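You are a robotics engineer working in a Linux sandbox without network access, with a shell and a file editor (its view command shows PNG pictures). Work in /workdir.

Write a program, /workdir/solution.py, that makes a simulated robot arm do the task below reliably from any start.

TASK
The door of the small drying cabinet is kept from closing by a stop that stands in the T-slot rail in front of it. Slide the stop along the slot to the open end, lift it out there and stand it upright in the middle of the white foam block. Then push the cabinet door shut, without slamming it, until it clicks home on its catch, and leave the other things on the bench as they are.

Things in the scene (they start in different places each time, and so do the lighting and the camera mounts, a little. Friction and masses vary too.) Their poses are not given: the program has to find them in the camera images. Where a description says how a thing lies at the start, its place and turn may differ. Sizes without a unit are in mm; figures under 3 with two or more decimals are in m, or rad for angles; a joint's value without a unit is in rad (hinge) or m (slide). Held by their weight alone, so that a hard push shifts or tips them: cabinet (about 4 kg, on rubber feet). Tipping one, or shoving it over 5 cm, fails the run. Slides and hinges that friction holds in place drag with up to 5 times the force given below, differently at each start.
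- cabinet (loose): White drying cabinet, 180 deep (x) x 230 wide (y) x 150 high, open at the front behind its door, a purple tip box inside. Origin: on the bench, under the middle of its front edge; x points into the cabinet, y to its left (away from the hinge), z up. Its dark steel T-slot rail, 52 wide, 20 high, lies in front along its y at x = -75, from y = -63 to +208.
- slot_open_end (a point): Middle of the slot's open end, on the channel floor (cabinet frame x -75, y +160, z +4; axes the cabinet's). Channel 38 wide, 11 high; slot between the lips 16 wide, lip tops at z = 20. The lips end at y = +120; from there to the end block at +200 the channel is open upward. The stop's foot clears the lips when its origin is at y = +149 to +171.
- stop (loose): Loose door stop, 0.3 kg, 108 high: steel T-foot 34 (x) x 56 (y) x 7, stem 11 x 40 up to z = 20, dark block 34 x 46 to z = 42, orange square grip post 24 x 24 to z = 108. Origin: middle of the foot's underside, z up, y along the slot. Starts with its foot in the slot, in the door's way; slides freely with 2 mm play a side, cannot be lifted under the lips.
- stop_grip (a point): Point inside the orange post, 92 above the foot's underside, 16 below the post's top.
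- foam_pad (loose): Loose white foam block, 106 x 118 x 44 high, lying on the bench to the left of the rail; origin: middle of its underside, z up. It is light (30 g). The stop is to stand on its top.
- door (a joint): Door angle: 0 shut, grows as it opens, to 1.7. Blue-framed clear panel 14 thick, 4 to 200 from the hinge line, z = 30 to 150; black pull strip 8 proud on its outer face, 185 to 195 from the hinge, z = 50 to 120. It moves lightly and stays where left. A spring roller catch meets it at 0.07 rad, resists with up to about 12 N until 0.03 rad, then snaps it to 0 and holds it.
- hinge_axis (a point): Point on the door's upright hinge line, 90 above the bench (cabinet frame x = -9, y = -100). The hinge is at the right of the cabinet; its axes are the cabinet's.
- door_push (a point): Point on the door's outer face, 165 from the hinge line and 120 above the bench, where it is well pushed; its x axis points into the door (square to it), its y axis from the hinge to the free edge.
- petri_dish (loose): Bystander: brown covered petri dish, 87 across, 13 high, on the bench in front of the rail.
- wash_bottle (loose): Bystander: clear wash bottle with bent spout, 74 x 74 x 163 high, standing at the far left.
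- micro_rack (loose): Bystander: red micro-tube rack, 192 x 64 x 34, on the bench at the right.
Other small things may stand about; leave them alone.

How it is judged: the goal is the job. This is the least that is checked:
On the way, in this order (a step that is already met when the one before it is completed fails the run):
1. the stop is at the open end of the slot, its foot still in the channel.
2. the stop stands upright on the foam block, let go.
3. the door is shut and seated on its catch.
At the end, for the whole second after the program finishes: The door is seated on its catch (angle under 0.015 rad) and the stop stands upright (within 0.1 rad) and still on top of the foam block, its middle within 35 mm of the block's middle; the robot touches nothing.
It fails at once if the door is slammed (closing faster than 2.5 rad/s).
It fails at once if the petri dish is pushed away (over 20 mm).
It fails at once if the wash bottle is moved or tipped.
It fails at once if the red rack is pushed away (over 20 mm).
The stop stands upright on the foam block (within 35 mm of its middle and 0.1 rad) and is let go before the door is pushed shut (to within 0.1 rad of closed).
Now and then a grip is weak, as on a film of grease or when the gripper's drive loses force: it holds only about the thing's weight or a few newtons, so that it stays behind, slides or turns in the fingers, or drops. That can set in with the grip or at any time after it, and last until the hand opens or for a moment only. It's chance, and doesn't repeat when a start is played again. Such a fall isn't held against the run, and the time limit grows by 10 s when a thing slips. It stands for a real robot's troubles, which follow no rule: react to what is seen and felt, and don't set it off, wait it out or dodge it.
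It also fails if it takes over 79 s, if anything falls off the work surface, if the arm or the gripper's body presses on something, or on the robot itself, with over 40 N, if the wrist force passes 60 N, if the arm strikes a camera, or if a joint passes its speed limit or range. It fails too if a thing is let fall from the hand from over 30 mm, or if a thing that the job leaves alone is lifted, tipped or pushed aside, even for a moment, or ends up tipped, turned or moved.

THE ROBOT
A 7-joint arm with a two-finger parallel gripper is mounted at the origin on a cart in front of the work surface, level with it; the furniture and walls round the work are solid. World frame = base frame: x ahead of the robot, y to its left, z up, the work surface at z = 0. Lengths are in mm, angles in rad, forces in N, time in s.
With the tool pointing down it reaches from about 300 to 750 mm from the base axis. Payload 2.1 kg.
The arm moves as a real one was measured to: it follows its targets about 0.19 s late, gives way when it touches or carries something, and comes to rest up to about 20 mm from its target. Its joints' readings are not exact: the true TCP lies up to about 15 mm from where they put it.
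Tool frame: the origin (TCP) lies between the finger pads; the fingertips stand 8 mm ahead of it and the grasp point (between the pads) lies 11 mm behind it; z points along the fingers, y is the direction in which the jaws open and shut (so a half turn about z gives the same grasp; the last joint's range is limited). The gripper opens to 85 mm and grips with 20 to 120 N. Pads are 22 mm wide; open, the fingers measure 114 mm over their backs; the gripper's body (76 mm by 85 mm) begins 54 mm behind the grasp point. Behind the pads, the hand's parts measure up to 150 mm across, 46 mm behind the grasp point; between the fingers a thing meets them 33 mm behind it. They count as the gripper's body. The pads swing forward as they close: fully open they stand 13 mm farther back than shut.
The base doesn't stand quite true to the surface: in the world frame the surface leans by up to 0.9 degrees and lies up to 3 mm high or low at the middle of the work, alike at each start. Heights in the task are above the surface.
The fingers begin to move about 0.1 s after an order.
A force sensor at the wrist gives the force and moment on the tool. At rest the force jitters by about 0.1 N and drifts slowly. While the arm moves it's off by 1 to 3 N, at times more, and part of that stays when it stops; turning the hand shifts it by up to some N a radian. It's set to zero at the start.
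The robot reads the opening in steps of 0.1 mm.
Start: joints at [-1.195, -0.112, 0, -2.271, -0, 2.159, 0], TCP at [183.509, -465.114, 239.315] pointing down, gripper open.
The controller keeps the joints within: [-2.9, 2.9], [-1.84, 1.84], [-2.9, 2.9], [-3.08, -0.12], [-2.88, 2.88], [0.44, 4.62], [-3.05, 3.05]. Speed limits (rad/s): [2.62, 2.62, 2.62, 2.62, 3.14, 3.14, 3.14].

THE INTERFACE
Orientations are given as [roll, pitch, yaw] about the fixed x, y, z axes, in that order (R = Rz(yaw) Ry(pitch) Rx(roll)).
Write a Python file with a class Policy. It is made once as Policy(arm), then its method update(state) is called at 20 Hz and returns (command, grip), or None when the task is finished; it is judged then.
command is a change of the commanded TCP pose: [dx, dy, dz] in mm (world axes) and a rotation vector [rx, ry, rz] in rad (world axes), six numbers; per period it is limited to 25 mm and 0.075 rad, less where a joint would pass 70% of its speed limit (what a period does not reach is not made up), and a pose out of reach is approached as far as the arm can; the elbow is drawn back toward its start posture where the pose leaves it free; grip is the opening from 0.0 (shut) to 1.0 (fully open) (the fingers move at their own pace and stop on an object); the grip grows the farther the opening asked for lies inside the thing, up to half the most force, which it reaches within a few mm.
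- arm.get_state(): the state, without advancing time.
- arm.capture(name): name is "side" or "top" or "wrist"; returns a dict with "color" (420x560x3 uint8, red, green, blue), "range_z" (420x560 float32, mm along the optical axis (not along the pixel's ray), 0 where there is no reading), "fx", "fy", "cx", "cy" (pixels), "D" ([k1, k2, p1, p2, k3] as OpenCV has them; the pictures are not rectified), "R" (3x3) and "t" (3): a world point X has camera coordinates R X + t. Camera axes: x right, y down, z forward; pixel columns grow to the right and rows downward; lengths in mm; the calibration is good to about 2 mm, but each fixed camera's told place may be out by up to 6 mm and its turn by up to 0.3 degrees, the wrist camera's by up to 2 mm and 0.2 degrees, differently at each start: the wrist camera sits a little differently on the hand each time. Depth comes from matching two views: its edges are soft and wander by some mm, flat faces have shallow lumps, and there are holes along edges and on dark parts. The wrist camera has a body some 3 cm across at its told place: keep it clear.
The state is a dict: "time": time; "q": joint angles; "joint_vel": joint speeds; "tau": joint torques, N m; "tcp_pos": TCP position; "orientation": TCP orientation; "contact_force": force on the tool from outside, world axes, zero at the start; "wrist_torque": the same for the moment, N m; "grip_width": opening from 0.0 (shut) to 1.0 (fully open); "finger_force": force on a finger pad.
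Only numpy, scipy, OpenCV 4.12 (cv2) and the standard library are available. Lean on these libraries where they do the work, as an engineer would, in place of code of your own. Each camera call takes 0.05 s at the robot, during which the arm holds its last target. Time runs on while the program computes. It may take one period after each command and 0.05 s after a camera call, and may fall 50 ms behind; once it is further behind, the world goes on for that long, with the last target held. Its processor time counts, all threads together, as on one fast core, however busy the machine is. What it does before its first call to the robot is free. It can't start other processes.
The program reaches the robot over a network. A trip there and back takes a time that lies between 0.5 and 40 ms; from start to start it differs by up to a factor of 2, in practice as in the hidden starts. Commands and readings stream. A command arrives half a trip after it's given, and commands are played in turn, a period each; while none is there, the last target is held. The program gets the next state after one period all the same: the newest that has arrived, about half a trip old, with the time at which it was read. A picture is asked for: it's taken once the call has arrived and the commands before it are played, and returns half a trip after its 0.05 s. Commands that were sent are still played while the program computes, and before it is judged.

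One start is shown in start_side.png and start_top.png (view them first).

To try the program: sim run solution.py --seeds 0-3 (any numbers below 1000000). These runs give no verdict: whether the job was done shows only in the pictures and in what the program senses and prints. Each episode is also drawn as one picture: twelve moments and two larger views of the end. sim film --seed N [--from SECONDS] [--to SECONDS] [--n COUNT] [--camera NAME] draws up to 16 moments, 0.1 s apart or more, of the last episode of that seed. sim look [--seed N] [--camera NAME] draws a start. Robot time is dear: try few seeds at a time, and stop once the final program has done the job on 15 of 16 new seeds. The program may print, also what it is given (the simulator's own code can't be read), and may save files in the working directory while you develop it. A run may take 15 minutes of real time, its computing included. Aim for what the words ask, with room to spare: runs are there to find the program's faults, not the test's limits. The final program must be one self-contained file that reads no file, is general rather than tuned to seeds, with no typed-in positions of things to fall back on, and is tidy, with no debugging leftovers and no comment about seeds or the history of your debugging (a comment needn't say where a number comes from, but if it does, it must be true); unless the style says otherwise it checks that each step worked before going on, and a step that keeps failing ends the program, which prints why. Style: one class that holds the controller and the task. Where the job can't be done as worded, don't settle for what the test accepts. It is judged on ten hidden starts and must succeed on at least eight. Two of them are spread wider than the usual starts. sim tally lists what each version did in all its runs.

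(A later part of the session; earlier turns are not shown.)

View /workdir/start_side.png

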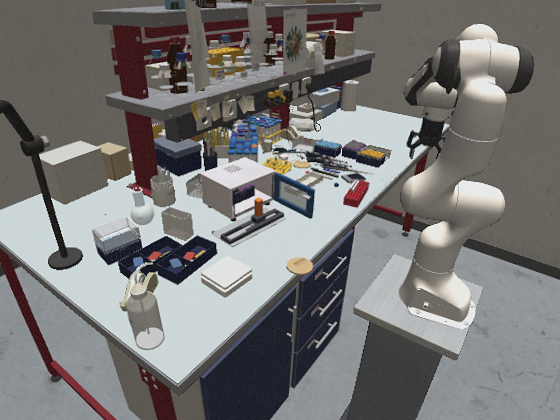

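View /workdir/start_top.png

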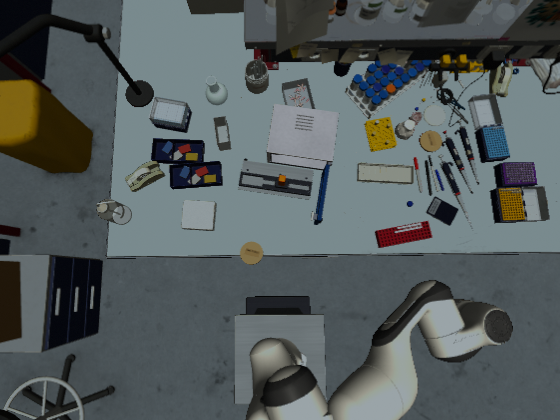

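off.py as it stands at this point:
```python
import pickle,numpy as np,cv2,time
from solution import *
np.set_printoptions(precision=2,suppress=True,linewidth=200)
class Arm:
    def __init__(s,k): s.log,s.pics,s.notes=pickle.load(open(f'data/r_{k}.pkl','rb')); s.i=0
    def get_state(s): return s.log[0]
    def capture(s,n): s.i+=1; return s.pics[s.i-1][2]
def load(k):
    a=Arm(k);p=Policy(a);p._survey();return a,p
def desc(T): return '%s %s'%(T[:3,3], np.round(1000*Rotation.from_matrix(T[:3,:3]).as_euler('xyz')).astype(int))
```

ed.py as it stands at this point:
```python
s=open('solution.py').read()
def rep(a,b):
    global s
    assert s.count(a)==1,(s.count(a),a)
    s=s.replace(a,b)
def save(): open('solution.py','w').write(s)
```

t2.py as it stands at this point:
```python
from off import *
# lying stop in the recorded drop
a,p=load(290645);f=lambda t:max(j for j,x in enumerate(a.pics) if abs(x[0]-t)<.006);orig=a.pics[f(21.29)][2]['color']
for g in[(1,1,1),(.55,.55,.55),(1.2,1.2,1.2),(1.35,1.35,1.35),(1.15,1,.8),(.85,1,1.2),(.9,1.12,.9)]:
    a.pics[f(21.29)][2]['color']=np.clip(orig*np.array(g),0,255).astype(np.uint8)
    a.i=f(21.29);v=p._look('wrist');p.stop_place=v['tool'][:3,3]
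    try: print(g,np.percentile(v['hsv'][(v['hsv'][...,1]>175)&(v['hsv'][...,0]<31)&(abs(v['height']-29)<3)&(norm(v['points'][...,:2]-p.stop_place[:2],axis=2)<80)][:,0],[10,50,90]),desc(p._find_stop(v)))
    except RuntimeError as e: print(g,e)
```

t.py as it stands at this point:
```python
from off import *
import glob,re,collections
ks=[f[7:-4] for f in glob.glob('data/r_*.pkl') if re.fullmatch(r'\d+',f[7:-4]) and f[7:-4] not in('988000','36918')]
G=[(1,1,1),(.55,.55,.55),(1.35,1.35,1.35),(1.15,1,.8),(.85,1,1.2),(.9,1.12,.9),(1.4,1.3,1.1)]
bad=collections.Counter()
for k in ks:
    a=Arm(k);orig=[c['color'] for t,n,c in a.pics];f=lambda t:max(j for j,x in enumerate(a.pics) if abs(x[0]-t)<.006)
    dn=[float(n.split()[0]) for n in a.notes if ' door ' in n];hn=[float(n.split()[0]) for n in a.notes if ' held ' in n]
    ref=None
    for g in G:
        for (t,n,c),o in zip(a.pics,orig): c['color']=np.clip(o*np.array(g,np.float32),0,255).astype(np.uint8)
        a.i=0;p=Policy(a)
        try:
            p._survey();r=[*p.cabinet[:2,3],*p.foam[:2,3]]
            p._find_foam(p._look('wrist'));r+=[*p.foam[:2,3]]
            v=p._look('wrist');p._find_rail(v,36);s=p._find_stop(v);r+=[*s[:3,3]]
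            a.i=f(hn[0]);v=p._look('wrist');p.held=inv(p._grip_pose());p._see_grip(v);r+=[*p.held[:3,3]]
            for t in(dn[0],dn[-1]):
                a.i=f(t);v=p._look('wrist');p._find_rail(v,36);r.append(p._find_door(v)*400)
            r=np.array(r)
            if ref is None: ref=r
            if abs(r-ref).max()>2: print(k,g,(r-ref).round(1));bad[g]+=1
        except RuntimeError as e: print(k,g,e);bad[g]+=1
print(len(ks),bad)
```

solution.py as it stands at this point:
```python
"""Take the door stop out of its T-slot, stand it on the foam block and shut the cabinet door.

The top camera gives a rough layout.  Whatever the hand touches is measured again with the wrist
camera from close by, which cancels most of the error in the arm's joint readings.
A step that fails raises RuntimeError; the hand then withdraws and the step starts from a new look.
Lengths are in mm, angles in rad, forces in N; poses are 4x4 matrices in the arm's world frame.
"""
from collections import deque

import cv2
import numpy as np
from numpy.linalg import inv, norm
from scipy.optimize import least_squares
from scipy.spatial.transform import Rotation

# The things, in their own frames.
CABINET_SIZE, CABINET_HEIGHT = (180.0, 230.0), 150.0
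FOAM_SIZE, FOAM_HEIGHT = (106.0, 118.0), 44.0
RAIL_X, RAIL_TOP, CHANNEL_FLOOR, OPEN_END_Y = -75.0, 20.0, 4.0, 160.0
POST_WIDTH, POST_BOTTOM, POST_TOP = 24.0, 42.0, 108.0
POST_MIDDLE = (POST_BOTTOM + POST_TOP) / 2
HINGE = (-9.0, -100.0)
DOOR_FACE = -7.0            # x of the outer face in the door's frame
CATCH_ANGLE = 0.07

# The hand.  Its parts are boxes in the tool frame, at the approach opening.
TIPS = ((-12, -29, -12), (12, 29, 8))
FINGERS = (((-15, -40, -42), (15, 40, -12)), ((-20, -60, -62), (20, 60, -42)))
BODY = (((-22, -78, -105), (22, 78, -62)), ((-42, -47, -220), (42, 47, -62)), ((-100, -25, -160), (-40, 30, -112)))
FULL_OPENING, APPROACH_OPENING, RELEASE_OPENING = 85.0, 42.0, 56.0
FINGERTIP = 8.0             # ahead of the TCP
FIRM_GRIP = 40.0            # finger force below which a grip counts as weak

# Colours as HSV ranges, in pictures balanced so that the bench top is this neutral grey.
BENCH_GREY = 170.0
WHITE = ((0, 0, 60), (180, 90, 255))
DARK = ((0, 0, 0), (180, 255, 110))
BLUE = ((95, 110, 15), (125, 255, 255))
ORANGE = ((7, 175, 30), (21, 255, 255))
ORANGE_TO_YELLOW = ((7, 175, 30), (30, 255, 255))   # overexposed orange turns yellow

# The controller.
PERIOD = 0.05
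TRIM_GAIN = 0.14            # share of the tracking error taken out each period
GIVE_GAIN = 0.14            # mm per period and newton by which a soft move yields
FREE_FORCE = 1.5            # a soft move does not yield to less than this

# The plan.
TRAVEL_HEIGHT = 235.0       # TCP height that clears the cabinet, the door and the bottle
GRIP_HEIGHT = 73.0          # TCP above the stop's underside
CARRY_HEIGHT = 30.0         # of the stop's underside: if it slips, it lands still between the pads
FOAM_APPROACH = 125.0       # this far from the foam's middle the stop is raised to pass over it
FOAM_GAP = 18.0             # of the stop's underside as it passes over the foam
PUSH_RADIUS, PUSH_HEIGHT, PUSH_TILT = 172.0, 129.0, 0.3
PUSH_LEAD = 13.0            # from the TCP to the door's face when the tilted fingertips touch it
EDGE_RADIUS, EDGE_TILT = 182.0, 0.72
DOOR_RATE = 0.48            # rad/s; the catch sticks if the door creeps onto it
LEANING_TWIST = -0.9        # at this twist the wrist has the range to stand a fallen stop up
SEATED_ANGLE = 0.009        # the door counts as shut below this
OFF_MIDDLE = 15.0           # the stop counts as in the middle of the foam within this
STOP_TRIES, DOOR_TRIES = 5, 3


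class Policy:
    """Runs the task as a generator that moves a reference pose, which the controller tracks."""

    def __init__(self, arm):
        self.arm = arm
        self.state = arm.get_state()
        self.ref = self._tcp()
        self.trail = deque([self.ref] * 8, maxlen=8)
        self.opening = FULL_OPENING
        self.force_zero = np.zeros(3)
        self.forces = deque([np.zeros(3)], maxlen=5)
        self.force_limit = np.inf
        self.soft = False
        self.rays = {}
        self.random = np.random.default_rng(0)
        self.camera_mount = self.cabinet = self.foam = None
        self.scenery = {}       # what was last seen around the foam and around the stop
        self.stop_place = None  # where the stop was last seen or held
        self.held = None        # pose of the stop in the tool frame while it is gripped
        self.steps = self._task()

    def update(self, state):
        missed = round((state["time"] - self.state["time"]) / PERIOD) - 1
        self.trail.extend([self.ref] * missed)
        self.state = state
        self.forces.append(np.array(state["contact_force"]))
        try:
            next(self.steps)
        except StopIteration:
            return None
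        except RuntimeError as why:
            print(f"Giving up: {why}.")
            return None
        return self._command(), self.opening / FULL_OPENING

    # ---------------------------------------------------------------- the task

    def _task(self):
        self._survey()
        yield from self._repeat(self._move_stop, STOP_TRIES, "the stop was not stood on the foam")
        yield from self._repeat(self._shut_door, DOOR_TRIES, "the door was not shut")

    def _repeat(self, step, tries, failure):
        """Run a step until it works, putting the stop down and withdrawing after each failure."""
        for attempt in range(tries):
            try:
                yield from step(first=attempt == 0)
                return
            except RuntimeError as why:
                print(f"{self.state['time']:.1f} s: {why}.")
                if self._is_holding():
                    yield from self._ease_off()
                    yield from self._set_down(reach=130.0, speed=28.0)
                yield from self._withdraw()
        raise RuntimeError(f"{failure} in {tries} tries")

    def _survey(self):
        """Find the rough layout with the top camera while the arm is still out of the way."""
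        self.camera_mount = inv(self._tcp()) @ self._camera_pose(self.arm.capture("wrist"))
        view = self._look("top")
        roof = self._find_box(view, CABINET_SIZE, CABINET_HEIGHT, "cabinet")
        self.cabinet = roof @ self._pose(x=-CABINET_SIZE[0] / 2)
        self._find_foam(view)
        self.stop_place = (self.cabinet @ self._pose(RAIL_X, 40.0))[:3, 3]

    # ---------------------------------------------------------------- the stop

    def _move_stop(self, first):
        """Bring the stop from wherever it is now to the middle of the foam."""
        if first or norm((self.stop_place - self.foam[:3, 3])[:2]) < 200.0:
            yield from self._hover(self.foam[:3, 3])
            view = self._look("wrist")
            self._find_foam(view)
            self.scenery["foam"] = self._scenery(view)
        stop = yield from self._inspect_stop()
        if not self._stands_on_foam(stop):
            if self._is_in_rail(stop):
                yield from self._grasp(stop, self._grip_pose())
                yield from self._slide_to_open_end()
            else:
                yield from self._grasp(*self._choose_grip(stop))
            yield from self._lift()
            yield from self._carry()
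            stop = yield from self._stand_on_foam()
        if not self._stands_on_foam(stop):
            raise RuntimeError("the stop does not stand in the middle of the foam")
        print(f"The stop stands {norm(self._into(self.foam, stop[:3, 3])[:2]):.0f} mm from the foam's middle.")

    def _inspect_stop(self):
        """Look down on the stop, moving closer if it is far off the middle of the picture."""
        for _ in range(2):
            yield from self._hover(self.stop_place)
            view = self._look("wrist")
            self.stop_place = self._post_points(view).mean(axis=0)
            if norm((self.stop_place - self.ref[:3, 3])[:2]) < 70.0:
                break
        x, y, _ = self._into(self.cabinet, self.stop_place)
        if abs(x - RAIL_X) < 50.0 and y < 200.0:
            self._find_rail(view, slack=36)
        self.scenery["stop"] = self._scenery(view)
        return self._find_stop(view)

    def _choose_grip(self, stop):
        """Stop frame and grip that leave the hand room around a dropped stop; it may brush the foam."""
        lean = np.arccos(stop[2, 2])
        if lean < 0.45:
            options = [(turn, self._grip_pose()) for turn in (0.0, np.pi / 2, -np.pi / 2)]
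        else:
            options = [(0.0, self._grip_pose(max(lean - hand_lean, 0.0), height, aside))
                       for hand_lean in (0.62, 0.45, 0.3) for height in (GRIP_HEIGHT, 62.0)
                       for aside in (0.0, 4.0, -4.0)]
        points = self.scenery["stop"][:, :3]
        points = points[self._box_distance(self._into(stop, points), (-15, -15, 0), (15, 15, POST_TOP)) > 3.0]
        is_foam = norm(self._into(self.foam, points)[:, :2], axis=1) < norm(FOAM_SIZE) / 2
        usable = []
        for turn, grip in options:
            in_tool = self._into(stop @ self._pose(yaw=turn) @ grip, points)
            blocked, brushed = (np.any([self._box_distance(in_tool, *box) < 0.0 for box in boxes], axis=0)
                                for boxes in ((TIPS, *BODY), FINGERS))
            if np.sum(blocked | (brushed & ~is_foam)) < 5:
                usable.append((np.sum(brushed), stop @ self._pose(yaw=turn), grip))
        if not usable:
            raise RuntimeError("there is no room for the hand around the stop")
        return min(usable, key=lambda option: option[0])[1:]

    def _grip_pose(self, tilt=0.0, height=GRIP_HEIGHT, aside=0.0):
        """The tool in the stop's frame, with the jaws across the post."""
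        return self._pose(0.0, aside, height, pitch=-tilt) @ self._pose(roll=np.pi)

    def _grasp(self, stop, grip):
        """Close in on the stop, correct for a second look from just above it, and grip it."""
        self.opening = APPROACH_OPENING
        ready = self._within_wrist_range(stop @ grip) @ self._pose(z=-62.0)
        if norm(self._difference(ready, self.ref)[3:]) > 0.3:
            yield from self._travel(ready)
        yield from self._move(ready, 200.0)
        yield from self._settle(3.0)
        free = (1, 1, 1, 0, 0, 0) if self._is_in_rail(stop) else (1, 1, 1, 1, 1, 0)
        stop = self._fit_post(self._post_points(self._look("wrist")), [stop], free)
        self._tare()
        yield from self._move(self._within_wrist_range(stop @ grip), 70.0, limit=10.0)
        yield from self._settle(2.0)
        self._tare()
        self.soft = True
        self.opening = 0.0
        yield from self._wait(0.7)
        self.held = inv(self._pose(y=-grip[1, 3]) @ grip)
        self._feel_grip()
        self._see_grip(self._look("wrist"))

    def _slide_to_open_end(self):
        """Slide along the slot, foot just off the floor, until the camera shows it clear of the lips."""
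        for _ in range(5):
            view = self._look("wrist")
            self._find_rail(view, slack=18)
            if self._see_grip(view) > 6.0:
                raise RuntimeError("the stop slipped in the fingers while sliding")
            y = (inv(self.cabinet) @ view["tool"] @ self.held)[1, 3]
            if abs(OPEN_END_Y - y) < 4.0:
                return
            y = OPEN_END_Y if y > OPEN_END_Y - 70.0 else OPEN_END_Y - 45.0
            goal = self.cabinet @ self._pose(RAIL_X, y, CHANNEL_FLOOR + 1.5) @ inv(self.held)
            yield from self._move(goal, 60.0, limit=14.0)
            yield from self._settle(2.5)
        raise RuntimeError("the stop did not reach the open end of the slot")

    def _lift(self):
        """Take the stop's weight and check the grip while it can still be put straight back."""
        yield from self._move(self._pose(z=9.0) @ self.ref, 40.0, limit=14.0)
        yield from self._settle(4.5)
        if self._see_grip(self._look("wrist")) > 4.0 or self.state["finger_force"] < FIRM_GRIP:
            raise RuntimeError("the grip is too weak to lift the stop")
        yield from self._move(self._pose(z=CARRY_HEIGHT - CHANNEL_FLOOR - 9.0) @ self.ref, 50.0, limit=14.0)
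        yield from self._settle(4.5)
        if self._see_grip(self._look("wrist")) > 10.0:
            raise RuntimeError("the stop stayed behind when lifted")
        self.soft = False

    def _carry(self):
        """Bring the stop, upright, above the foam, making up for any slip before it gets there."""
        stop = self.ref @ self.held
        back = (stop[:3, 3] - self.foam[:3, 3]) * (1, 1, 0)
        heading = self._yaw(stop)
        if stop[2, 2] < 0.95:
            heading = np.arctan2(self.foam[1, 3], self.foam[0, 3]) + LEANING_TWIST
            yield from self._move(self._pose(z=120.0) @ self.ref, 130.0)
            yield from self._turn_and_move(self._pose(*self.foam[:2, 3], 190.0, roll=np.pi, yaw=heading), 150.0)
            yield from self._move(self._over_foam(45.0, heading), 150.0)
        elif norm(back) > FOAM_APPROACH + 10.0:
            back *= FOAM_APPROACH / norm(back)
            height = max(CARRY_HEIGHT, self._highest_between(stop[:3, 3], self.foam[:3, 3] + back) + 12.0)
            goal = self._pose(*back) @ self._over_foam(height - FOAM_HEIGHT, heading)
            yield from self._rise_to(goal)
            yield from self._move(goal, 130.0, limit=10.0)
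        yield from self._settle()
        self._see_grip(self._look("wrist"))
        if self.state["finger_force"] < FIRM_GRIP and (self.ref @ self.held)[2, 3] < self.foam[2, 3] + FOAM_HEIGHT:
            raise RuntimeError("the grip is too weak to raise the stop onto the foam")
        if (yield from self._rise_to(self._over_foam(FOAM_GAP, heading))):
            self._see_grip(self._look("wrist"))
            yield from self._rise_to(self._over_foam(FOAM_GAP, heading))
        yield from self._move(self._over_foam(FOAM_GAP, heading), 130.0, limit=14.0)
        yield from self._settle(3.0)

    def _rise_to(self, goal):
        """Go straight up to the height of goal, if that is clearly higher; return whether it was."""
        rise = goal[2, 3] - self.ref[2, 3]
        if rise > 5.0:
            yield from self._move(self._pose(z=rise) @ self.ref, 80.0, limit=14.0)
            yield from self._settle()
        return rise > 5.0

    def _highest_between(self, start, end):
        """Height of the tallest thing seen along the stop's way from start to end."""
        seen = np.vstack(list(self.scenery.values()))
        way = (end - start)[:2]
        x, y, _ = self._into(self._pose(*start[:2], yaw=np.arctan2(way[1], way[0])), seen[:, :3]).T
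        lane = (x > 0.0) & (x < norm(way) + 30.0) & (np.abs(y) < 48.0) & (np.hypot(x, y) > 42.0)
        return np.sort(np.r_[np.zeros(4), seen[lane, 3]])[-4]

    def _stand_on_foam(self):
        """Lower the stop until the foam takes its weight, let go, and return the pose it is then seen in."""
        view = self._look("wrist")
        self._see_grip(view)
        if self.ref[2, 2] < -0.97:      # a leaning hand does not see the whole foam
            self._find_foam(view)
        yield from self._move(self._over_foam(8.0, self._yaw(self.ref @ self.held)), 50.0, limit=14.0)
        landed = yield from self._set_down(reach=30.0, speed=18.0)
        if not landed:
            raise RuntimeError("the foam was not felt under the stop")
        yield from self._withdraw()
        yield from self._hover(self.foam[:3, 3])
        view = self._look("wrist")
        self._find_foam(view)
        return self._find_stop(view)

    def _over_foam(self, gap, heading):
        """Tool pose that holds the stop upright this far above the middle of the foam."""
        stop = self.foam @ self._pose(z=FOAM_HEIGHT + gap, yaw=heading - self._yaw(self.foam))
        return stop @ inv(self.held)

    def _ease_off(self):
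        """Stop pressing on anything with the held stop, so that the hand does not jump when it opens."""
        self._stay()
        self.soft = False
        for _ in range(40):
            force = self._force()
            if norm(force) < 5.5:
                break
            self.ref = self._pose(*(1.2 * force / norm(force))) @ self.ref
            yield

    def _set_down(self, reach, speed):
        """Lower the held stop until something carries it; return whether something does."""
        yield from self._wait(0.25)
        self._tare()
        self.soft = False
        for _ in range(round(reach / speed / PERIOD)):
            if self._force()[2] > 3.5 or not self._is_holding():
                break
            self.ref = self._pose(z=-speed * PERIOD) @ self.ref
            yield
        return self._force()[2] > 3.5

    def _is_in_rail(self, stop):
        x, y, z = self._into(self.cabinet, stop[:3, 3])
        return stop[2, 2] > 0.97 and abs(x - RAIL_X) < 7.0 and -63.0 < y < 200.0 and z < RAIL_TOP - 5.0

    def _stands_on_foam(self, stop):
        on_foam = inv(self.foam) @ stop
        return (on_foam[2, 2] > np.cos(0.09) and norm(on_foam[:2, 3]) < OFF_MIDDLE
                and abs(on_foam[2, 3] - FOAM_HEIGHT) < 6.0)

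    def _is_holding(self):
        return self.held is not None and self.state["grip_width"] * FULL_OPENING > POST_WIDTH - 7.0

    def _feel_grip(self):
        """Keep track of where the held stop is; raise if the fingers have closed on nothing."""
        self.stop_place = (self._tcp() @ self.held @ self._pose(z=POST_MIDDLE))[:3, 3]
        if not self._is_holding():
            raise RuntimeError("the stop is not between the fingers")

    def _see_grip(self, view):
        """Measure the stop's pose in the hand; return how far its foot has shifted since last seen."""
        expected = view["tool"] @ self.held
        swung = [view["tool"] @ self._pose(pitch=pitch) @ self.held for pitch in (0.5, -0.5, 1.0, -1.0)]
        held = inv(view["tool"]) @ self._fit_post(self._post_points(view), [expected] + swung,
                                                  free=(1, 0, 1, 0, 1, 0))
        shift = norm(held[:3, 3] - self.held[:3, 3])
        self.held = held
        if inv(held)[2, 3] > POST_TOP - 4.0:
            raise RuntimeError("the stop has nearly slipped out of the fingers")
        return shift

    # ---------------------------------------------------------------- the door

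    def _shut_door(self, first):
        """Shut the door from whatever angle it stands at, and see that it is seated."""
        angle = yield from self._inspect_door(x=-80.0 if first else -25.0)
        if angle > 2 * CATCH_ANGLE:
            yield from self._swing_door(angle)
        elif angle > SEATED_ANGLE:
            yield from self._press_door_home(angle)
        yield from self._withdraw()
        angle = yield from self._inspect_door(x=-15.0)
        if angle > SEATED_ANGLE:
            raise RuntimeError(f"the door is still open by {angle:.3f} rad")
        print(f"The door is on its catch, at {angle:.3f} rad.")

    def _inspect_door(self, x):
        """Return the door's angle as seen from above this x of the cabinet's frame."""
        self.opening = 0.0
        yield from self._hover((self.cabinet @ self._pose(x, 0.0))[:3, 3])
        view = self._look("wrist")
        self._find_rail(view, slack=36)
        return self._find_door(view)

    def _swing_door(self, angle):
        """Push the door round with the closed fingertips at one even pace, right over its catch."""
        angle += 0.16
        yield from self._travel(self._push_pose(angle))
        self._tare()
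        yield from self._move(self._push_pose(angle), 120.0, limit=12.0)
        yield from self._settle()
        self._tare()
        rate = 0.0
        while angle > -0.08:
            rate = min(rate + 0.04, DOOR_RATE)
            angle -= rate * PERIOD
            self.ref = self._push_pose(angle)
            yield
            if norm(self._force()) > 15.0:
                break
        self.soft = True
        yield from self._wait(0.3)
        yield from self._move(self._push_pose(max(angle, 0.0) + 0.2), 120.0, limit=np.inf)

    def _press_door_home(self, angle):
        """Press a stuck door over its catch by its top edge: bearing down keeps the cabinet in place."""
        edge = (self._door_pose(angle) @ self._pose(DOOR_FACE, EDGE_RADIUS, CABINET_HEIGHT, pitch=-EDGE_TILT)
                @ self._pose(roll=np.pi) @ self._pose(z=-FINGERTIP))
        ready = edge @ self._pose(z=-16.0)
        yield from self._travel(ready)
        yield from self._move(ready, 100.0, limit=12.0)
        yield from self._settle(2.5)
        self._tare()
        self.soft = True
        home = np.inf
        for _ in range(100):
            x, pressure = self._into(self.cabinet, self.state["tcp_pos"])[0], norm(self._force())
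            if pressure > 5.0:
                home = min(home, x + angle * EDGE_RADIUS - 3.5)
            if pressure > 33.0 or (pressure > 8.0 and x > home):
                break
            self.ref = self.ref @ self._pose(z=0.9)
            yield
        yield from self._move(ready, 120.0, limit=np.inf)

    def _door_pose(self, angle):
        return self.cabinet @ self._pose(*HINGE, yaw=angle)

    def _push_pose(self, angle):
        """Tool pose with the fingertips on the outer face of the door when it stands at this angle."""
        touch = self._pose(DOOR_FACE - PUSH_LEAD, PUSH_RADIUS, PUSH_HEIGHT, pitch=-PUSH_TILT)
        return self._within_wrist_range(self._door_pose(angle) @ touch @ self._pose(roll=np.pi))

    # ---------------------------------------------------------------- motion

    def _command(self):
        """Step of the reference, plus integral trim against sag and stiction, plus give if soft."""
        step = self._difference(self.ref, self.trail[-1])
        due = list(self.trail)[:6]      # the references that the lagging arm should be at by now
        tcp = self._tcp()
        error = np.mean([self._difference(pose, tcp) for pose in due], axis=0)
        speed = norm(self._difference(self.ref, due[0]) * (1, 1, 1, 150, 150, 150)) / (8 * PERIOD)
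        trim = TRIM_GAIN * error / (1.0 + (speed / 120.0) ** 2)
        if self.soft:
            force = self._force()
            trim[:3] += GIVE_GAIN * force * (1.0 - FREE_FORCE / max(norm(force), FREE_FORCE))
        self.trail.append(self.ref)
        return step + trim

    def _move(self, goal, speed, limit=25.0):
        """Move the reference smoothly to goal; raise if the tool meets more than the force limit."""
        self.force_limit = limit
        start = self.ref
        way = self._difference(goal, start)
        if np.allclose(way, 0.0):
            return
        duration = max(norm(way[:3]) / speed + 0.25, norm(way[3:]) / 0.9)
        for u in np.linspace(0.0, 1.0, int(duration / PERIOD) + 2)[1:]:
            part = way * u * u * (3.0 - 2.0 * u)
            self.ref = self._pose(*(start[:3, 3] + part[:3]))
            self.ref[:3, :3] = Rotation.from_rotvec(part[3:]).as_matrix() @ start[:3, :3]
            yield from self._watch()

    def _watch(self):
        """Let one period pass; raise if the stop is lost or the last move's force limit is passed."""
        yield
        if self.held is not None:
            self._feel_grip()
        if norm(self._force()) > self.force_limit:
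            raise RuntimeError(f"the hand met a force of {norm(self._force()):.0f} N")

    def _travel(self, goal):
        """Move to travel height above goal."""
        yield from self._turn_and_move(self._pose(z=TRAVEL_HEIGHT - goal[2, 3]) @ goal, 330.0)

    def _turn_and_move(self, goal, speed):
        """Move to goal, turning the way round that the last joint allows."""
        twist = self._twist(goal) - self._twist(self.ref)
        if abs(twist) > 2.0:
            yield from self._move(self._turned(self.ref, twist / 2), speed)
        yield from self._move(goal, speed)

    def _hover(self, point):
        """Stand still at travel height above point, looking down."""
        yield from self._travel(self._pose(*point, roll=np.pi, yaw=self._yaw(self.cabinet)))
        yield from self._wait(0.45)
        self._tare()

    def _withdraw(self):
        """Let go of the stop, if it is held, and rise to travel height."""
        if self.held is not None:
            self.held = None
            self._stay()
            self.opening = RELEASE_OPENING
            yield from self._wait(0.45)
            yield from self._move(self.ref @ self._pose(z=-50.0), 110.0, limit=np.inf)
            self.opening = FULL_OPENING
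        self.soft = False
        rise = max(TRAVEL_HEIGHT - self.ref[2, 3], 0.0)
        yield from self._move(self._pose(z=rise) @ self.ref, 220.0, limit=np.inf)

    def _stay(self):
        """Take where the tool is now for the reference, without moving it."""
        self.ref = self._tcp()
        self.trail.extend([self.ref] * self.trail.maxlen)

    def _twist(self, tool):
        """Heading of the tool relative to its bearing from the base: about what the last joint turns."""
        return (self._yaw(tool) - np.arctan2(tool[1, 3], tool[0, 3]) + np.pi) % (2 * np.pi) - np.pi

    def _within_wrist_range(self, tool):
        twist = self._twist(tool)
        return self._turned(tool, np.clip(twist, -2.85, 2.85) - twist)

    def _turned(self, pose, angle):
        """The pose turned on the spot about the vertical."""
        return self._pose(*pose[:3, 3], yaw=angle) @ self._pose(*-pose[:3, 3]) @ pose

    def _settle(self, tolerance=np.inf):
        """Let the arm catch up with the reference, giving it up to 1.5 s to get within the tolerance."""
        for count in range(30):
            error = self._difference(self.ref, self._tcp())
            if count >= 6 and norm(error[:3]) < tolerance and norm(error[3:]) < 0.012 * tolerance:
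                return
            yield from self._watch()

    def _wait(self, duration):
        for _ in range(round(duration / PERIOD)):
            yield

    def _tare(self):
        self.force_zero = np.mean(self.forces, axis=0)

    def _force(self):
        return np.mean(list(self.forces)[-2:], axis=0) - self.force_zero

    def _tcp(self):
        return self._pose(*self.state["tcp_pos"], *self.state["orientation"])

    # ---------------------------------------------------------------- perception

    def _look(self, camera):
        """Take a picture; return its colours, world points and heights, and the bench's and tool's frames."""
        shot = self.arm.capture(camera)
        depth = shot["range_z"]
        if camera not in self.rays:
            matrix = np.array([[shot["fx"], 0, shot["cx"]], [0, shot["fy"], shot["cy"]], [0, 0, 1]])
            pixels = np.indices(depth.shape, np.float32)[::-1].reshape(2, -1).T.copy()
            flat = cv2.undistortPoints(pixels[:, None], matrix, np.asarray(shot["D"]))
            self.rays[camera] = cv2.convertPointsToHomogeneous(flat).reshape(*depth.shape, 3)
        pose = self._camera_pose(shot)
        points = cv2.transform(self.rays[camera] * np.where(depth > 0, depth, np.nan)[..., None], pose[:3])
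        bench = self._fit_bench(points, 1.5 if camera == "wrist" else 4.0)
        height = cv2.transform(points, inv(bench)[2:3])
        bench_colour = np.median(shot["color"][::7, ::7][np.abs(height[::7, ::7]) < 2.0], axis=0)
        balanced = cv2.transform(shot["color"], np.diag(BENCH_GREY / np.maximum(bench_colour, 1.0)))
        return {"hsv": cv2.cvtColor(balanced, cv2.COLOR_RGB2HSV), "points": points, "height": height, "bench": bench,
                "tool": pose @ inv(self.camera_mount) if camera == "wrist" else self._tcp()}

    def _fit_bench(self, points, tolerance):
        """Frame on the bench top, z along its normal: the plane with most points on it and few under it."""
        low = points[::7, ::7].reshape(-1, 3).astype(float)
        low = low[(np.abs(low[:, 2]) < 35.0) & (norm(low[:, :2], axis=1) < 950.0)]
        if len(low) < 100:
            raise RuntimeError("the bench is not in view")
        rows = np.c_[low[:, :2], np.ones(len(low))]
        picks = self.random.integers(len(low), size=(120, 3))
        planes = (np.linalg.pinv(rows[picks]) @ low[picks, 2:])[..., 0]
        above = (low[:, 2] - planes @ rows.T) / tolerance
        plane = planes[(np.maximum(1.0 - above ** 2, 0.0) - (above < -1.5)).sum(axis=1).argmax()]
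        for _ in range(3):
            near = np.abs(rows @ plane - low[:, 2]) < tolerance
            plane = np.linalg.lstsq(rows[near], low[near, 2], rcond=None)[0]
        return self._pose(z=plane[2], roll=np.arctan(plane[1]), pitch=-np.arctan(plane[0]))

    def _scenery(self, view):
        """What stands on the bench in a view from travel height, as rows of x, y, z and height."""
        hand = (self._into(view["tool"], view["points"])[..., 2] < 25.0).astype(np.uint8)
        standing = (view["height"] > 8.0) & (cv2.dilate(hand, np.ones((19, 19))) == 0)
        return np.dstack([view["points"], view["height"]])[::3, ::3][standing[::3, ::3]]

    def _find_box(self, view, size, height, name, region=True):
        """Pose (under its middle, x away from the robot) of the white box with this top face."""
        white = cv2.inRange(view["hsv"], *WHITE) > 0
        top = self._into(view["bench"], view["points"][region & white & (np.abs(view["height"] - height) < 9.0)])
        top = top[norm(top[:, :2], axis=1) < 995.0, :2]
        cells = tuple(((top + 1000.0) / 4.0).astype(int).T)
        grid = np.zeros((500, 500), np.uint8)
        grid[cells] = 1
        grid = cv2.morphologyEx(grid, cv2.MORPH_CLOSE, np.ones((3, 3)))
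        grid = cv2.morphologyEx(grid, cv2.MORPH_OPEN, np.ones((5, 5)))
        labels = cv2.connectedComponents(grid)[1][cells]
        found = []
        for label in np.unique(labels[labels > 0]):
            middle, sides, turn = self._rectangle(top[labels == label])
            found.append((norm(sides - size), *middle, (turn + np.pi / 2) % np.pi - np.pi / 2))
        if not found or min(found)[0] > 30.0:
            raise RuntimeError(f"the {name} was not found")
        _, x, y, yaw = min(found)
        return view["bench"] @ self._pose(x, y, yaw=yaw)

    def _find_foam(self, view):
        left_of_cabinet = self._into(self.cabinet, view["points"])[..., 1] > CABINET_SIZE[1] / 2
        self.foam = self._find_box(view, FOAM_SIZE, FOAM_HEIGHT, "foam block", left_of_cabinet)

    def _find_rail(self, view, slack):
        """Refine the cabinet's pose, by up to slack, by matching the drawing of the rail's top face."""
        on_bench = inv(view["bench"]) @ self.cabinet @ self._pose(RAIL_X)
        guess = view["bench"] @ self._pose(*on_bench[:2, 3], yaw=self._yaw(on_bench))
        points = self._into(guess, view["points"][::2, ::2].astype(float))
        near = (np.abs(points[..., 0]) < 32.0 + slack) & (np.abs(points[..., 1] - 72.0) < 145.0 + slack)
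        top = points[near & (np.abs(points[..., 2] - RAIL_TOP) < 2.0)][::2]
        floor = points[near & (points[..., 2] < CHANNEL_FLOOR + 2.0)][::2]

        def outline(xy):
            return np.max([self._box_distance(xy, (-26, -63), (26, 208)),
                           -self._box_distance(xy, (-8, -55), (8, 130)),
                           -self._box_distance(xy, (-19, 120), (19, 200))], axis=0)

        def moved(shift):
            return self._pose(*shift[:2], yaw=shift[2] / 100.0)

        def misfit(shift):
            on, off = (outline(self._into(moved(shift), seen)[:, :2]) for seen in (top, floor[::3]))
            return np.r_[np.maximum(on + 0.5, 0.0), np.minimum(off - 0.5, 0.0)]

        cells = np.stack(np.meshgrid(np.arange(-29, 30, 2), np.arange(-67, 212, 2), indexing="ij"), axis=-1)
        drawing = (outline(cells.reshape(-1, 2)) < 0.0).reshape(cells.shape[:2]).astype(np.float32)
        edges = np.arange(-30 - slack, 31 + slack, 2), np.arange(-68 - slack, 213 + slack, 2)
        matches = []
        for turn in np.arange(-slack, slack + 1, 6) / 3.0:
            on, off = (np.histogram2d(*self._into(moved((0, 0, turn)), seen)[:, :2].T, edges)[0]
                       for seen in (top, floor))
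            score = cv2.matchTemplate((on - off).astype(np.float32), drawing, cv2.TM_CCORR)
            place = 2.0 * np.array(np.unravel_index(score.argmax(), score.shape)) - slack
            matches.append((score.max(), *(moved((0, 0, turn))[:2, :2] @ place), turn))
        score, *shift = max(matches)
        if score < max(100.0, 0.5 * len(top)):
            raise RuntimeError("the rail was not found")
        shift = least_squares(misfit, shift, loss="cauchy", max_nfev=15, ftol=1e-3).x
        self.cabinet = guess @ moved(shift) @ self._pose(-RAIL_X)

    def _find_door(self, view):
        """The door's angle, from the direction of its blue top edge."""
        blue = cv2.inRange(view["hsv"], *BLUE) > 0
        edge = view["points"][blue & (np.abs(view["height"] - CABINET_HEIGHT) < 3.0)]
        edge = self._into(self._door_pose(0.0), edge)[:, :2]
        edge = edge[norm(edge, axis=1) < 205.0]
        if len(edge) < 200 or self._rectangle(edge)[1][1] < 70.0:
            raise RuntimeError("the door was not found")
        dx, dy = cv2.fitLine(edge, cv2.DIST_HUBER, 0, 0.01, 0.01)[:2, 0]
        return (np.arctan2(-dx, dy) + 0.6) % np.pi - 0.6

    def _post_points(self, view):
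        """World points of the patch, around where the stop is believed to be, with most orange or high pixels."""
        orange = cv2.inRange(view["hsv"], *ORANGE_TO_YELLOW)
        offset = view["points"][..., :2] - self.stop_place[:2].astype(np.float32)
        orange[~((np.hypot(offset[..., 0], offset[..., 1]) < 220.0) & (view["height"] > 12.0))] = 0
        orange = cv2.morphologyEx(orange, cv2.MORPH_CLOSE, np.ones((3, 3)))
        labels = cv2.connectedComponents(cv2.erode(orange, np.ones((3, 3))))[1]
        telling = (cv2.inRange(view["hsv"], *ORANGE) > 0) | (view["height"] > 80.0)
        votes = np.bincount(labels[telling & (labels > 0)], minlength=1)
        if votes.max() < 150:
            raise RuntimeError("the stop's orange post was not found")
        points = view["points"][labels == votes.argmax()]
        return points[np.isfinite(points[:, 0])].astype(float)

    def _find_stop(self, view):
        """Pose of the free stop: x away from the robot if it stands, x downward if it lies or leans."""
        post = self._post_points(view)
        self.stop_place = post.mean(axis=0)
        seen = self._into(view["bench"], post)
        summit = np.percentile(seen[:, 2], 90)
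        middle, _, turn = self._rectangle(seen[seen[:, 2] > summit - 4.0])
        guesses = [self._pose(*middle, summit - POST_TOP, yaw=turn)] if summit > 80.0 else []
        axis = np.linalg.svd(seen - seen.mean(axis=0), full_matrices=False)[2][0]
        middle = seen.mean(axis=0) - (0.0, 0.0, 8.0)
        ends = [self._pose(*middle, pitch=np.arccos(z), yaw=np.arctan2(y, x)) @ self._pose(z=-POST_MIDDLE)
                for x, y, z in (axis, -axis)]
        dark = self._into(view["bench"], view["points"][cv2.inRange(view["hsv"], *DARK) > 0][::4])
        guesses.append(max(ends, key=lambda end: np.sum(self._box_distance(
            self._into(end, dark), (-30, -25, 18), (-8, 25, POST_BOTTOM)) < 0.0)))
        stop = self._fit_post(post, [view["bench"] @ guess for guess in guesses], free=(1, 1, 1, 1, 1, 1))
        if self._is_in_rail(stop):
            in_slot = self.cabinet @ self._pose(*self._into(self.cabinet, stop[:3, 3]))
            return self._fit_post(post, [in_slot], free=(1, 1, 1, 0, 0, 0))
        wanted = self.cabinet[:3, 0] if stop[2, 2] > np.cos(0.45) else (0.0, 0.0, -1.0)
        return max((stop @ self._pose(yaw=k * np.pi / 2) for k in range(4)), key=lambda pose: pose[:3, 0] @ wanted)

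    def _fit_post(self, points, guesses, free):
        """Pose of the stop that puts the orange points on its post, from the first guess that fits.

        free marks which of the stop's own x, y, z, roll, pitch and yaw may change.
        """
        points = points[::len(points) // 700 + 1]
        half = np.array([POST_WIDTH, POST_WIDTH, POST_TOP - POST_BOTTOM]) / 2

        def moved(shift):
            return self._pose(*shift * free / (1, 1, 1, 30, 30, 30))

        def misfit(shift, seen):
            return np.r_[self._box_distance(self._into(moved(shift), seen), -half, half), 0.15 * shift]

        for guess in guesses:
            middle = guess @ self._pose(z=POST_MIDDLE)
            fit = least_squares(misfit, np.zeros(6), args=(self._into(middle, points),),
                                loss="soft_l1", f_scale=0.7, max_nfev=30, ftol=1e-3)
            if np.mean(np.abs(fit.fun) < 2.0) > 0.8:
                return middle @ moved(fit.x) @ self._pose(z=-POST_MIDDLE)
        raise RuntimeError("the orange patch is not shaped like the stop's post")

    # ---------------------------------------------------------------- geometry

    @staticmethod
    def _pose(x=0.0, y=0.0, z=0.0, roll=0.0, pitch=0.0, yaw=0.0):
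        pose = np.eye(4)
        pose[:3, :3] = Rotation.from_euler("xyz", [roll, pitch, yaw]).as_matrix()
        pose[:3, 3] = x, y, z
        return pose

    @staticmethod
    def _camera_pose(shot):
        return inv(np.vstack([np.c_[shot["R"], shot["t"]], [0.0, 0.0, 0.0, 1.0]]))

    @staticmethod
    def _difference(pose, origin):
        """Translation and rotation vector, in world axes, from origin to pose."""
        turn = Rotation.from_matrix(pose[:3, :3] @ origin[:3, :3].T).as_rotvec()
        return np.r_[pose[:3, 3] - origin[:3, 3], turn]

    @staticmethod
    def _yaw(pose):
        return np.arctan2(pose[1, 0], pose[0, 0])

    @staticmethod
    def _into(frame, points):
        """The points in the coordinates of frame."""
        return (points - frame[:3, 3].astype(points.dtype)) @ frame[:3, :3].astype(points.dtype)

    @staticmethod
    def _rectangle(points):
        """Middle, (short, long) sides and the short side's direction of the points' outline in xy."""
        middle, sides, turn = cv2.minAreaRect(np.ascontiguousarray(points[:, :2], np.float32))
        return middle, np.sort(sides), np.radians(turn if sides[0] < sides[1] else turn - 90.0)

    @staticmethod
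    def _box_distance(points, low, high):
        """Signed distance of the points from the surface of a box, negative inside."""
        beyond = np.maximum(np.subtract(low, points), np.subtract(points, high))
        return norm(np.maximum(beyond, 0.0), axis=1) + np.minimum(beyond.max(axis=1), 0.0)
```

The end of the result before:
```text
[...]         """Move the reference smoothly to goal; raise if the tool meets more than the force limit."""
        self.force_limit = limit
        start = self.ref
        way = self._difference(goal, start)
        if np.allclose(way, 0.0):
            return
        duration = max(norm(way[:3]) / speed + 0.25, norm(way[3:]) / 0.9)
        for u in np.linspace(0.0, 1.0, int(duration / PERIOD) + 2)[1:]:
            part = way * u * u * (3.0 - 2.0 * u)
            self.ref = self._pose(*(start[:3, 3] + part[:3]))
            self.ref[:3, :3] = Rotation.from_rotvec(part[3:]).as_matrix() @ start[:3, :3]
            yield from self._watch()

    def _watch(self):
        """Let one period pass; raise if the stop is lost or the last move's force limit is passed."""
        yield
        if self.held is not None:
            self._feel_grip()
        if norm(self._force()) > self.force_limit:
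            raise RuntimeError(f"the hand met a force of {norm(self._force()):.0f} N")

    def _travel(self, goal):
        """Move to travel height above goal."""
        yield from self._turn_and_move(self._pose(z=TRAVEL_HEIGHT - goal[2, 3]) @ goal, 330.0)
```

```bash
cd /workdir; sed -i 's/^ORANGE = ((7, 175, 30), (21,/ORANGE = ((7, 175, 30), (20,/' solution.py; awk 'length>120' solution.py; md5sum solution.py; sim run solution.py --seeds 100-107
```

```text
8707e4a428f3a46ec25ea0ca69749dee  solution.py
seed 100: ran (37.27 s)
  peaks (forces smoothed over 0.04 s; joint_speed as a share of its limit): {'wrist_N': 16.43, 'joint_speed': 0.54}
  printed:
    The stop stands 7 mm from the foam's middle.
    The door is on its catch, at -0.001 rad.
seed 101: ran (37.38 s, 0.06 s of it while the program computed)
  peaks (forces smoothed over 0.04 s; joint_speed as a share of its limit): {'wrist_N': 19.89, 'joint_speed': 0.56}
  printed:
    The stop stands 4 mm from the foam's middle.
    The door is on its catch, at -0.001 rad.
seed 102: ran (38.49 s)
  peaks (forces smoothed over 0.04 s; joint_speed as a share of its limit): {'wrist_N': 15.25, 'joint_speed': 0.66}
  printed:
    The stop stands 3 mm from the foam's middle.
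    The door is on its catch, at -0.001 rad.
seed 103: ran (35.68 s)
  peaks (forces smoothed over 0.04 s; joint_speed as a share of its limit): {'wrist_N': 17.66, 'joint_speed': 0.53}
  printed:
    The stop stands 3 mm from the foam's middle.
    The door is on its catch, at -0.002 rad.
seed 104: ran (37.13 s)
  peaks (forces smoothed over 0.04 s; joint_speed as a share of its limit): {'wrist_N': 19.01, 'joint_speed': 0.56}
  printed:
    The stop stands 6 mm from the foam's middle.
    The door is on its catch, at -0.003 rad.
seed 105: ran (55.43 s)
  peaks (forces smoothed over 0.04 s; joint_speed as a share of its limit): {'wrist_N': 15.69, 'joint_speed': 0.56}
  printed:
    14.8 s: the grip is too weak to lift the stop.
    23.8 s: the grip is too weak to lift the stop.
    The stop stands 3 mm from the foam's middle.
    The door is on its catch, at -0.004 rad.
seed 106: ran (39.06 s)
  peaks (forces smoothed over 0.04 s; joint_speed as a share of its limit): {'wrist_N': 16.05, 'joint_speed': 0.55}
  printed:
    The stop stands 3 mm from the foam's middle.
    The door is on its catch, at -0.032 rad.
seed 107: ran (45.21 s)
  peaks (forces smoothed over 0.04 s; joint_speed as a share of its limit): {'wrist_N': 23.63, 'joint_speed': 0.68}
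  printed:
    The stop stands 4 mm from the foam's middle.
    36.5 s: the door is still open by 0.041 rad.
    The door is on its catch, at -0.000 rad.
seed 100 drawn, picture: /workdir/pics/film_41_100.png
seed 101 drawn, picture: /workdir/pics/film_41_101.png
seed 102 drawn, picture: /workdir/pics/film_41_102.png
seed 103 drawn, picture: /workdir/pics/film_41_103.png
seed 104 drawn, picture: /workdir/pics/film_41_104.png
seed 105 drawn, picture: /workdir/pics/film_41_105.png
seed 106 drawn, picture: /workdir/pics/film_41_106.png
seed 107 drawn, picture: /workdir/pics/film_41_107.png
8 run
```

```bash
cd /workdir; cat solution.py harness.py > dev.py; sim run dev.py --seeds 105-106 | grep -v drawn
```

View /workdir/pics/film_41_106.png

```text
seed 105: ran (37.15 s)
  peaks (forces smoothed over 0.04 s; joint_speed as a share of its limit): {'wrist_N': 20.03, 'joint_speed': 0.56}
  printed:
    The stop stands 4 mm from the foam's middle.
    The door is on its catch, at -0.002 rad.
    id 394520
    F grasp 2.2 slide 4.2 lift 3.1 carry 3.3 place 6.7 swing 22.3 press 0.0 | fitq 0.95
    ['16.04 highest 21.3']
     5.38 stop in cab [-74.7  23.9   4.7] rpy(mrad) [0 0 0] | foam [-198.1 -300.3    1.5] rpy(mrad) [ -15   11 -706]
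    24.01 stop in cab [-115.3  374.7   49. ] rpy(mrad) [  5   9 -48] | foam [ 4.1  1.2 44.8] rpy(mrad) [   2   17 -736]
    25.94 door 1.4323
    35.77 door -0.0015
    25.94 rail [619.6 -19.4   5.1] rpy(mrad) [-33 -23  22] 56ms
    35.77 rail [618.8 -21.5   3.8] rpy(mrad) [-35 -22  22] 40ms
seed 106: ran (39.11 s, 0.05 s of it while the program computed)
  peaks (forces smoothed over 0.04 s; joint_speed as a share of its limit): {'wrist_N': 16.05, 'joint_speed': 0.55}
  printed:
    The stop stands 3 mm from the foam's middle.
    The door is on its catch, at -0.032 rad.
    id 969113
    F grasp 2.6 slide 8.3 lift 3.0 carry 3.2 place 6.2 swing 18.0 press 0.0 | fitq 0.96
    ['16.68 highest 21.2']
     5.79 stop in cab [-74.6  20.8   4.5] rpy(mrad) [0 0 0] | foam [-468.8 -171.9   -1.6] rpy(mrad) [  -22    15 -1467]
    25.79 stop in cab [-195.6  495.4   54.8] rpy(mrad) [ 33  -8 -60] | foam [ 1.  -2.5 44.3] rpy(mrad) [   21     3 -1521]
    28.16 door 1.3435
    37.68 door -0.0316
    28.16 rail [ 701.7 -116.3    7.9] rpy(mrad) [-40 -19   1] 40ms
    37.68 rail [ 701.6 -118.1    6.6] rpy(mrad) [-42 -18   0] 32ms
2 run
```

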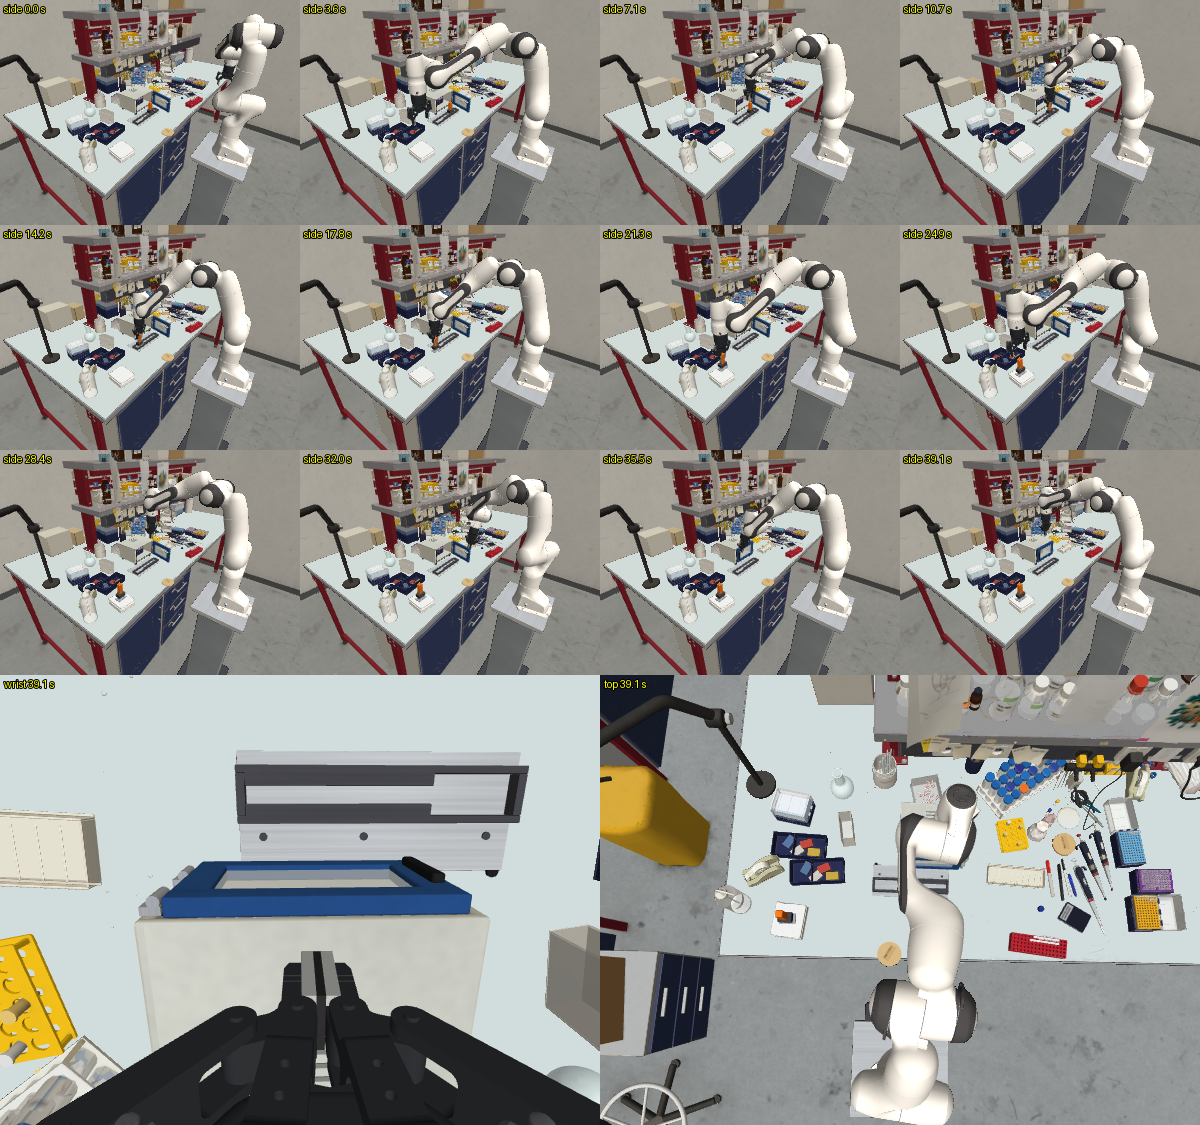

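```bash
cd /workdir; cat > t4.py <<'E'
from off import *
a,p=load(969113);a.i=len(a.pics)-1;v=p._look('wrist');p._find_rail(v,36)
blue=cv2.inRange(v['hsv'],*BLUE)>0;m=blue&(abs(v['height']-150)<3)
e=p._into(p._door_pose(0.),v['points'][m])[:,:2];e=e[norm(e,axis=1)<205]
print(len(e),p._rectangle(e),[ (d,cv2.fitLine(e,d,0,.01,.01)[:2,0]*100) for d in (cv2.DIST_L2,cv2.DIST_HUBER)])
im=a.pics[-1][2]['color'][...,::-1].copy();im2=im.copy();im2[m]=(0,0,255)
cv2.imwrite('m.png',np.hstack([im,im2]))
E
python3 t4.py
```

View /workdir/m.png

```text
3766 ((-0.816199779510498, 104.50511169433594), array([ 15.19, 191.01]), np.float64(-0.0013492905662886461)) [(2, array([ 2.04, 99.98], dtype=float32)), (7, array([ 2.97, 99.96], dtype=float32))]
```

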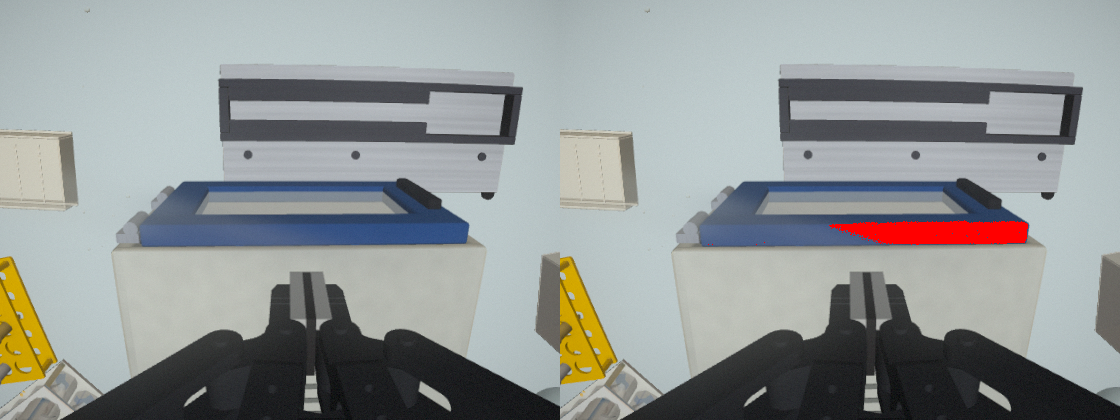

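```bash
cd /workdir; cat > t5.py <<'E'
from off import *
a,p=load(969113);a.i=len(a.pics)-1;v=p._look('wrist');c=a.pics[-1][2]['color']
for u in range(150,470,40): print(u,c[228:238,u:u+6].mean((0,1)),v['hsv'][228:238,u:u+6].mean((0,1)),'roof',v['hsv'][255:265,u:u+6].mean((0,1)))
for k in(290645,658992,995022):
  a,p=load(k)
  for i in(2,3):
    a.i=i;v=p._look('wrist');h=v['hsv'];m=(h[...,0]>10)&(h[...,0]<=20)&(h[...,1]>90)&(h[...,1]<175)&(v['height']<40)&(h[...,2]>60)
    if m.sum()>100: print(k,i,m.sum(),np.percentile(v['height'][m],[50,90,99]))
E
python3 t5.py
python3 - <<'E'
from ed import *
rep("BLUE = ((95, 110, 15)","BLUE = ((95, 45, 15)")
rep("ORANGE = ((7, 175, 30)","ORANGE = ((7, 85, 30)")
rep("ORANGE_TO_YELLOW = ((7, 175, 30)","ORANGE_TO_YELLOW = ((7, 85, 30)")
rep('''this neutral grey.
''','''this neutral grey.
# They go down to pale shades because glare on the lens washes colours out.
''')
rep('(view["height"] > 12.0))] = 0','(view["height"] > 21.0))] = 0')
rep('''        edge = edge[norm(edge, axis=1) < 205.0]
''','''        edge = edge[np.abs(norm(edge, axis=1) - 110.0) < 95.0]
''')
rep('''        if angle > SEATED_ANGLE:
            raise RuntimeError(f"the door is still open by {angle:.3f} rad")''','''        if abs(angle) > SEATED_ANGLE:
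            raise RuntimeError(f"the door is seen at {angle:.3f} rad, not on its catch")''')
save()
s=open('t.py').read()
s=s.replace("G=[(1,1,1),","G=[(1,1,1),(0,300,230,.55),(0,300,320,.55),(0,200,200,.55),(0,90,150,.55),")
s=s.replace("c['color']=np.clip(o*np.array(g,np.float32),0,255).astype(np.uint8)","c['color']=fx(o,g,n) if n!='side' else o")
s=s.replace("bad=collections.Counter()","""bad=collections.Counter()
vv,uu=np.mgrid[:420,:560]
def fx(o,g,n):
    if len(g)==3: return np.clip(o*np.array(g,np.float32),0,255).astype(np.uint8)
    if n=='top': g=(0,g[1],g[2]-80,g[3])
    w=(g[3]*np.exp(-((uu-g[1])**2+(vv-g[2])**2)/2/70.**2))[...,None].astype(np.float32)
    return (o*(1-w)+w*190).astype(np.uint8)""")
s=s.replace(">2: print",">3.5: print").replace("            if ref is None: ref=r","            if ref is None: ref=r;print(k,'door %.4f'%(r[-1]/400),end='; ')")
open('t.py','w').write(s)
E
python3 t.py; python3 t2.py
```

```text
150 [ 87.2  105.33 139.23] [111.82  82.92 120.22] roof [ 14.78  23.2  176.47]
190 [ 77.9   97.22 134.13] [111.43  95.57 115.72] roof [ 15.47  23.18 173.87]
230 [ 82.4   99.95 134.88] [111.97  87.5  116.3 ] roof [ 15.08  23.25 171.05]
270 [ 76.73  95.7  133.12] [111.65  96.77 114.95] roof [ 14.97  22.3  167.2 ]
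310 [ 61.    86.02 131.03] [110.3  127.12 113.05] roof [ 15.28  21.62 165.63]
350 [ 53.43  81.35 130.68] [109.8  143.03 112.7 ] roof [ 15.28  22.15 164.1 ]
390 [ 50.37  79.47 129.12] [109.43 147.87 111.23] roof [ 15.9   22.17 164.32]
430 [ 50.12  80.6  131.9 ] [109.42 150.73 113.83] roof [ 15.9   22.58 164.97]
290645 2 6382 [ 6.92 17.99 32.8 ]
290645 3 4040 [ 6.82 17.03 18.33]
658992 2 6459 [ 6.82 17.26 18.74]
658992 3 6195 [ 6.83 17.21 18.5 ]
995022 3 6716 [ 6.82 17.22 18.66]
193264 door -0.0025; 111448 door -0.0057; 309246 door -0.0013; 290645 door -0.0006; 670111 door -0.0030; 670111 (1.4, 1.3, 1.1) the orange patch is not shaped like the stop's post
219636 door -0.0040; 1618 door -0.0027; 892064 door -0.0056; 892064 (1.4, 1.3, 1.1) the orange patch is not shaped like the stop's post
541496 door -0.0022; 969113 door -0.0034; 969113 (0, 300, 230, 0.55) [ 0.   0.   0.   0.   0.   0.   0.1  3.5 -0.1 -0.5  0.  -0.1 -0.   1.4]
705272 door -0.0040; 705272 (1.4, 1.3, 1.1) the orange patch is not shaped like the stop's post
112956 door -0.0020; 206766 door 0.0012; 192701 door -0.0045; 995022 door -0.0017; 227622 door 0.0002; 394520 door -0.0034; 13735 door -0.0004; 658992 door -0.0006; 658992 (1.4, 1.3, 1.1) the orange patch is not shaped like the stop's post
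659571 door -0.0014; 716782 door -0.0047; 825894 door -0.0029; 22 Counter({(1.4, 1.3, 1.1): 4, (0, 300, 230, 0.55): 1})
(1, 1, 1) [15. 18. 18.] [547.63 106.22  20.87] [ 2486  1513 -1151]
(0.55, 0.55, 0.55) [15. 18. 18.] [547.6  106.32  20.86] [ 2470  1513 -1166]
(1.2, 1.2, 1.2) [15. 18. 19.] [544.06  99.63  20.78] [-2942  1526  -321]
(1.35, 1.35, 1.35) [17. 20. 21.] [547.61 106.34  20.75] [ 2430  1512 -1206]
(1.15, 1, 0.8) [15. 17. 18.] [547.63 106.22  20.87] [ 2486  1513 -1151]
(0.85, 1, 1.2) [15. 18. 18.] [547.63 106.22  20.87] [ 2486  1513 -1151]
(0.9, 1.12, 0.9) [15. 17. 18.] [547.53 106.19  20.75] [ 2424  1512 -1215]
```

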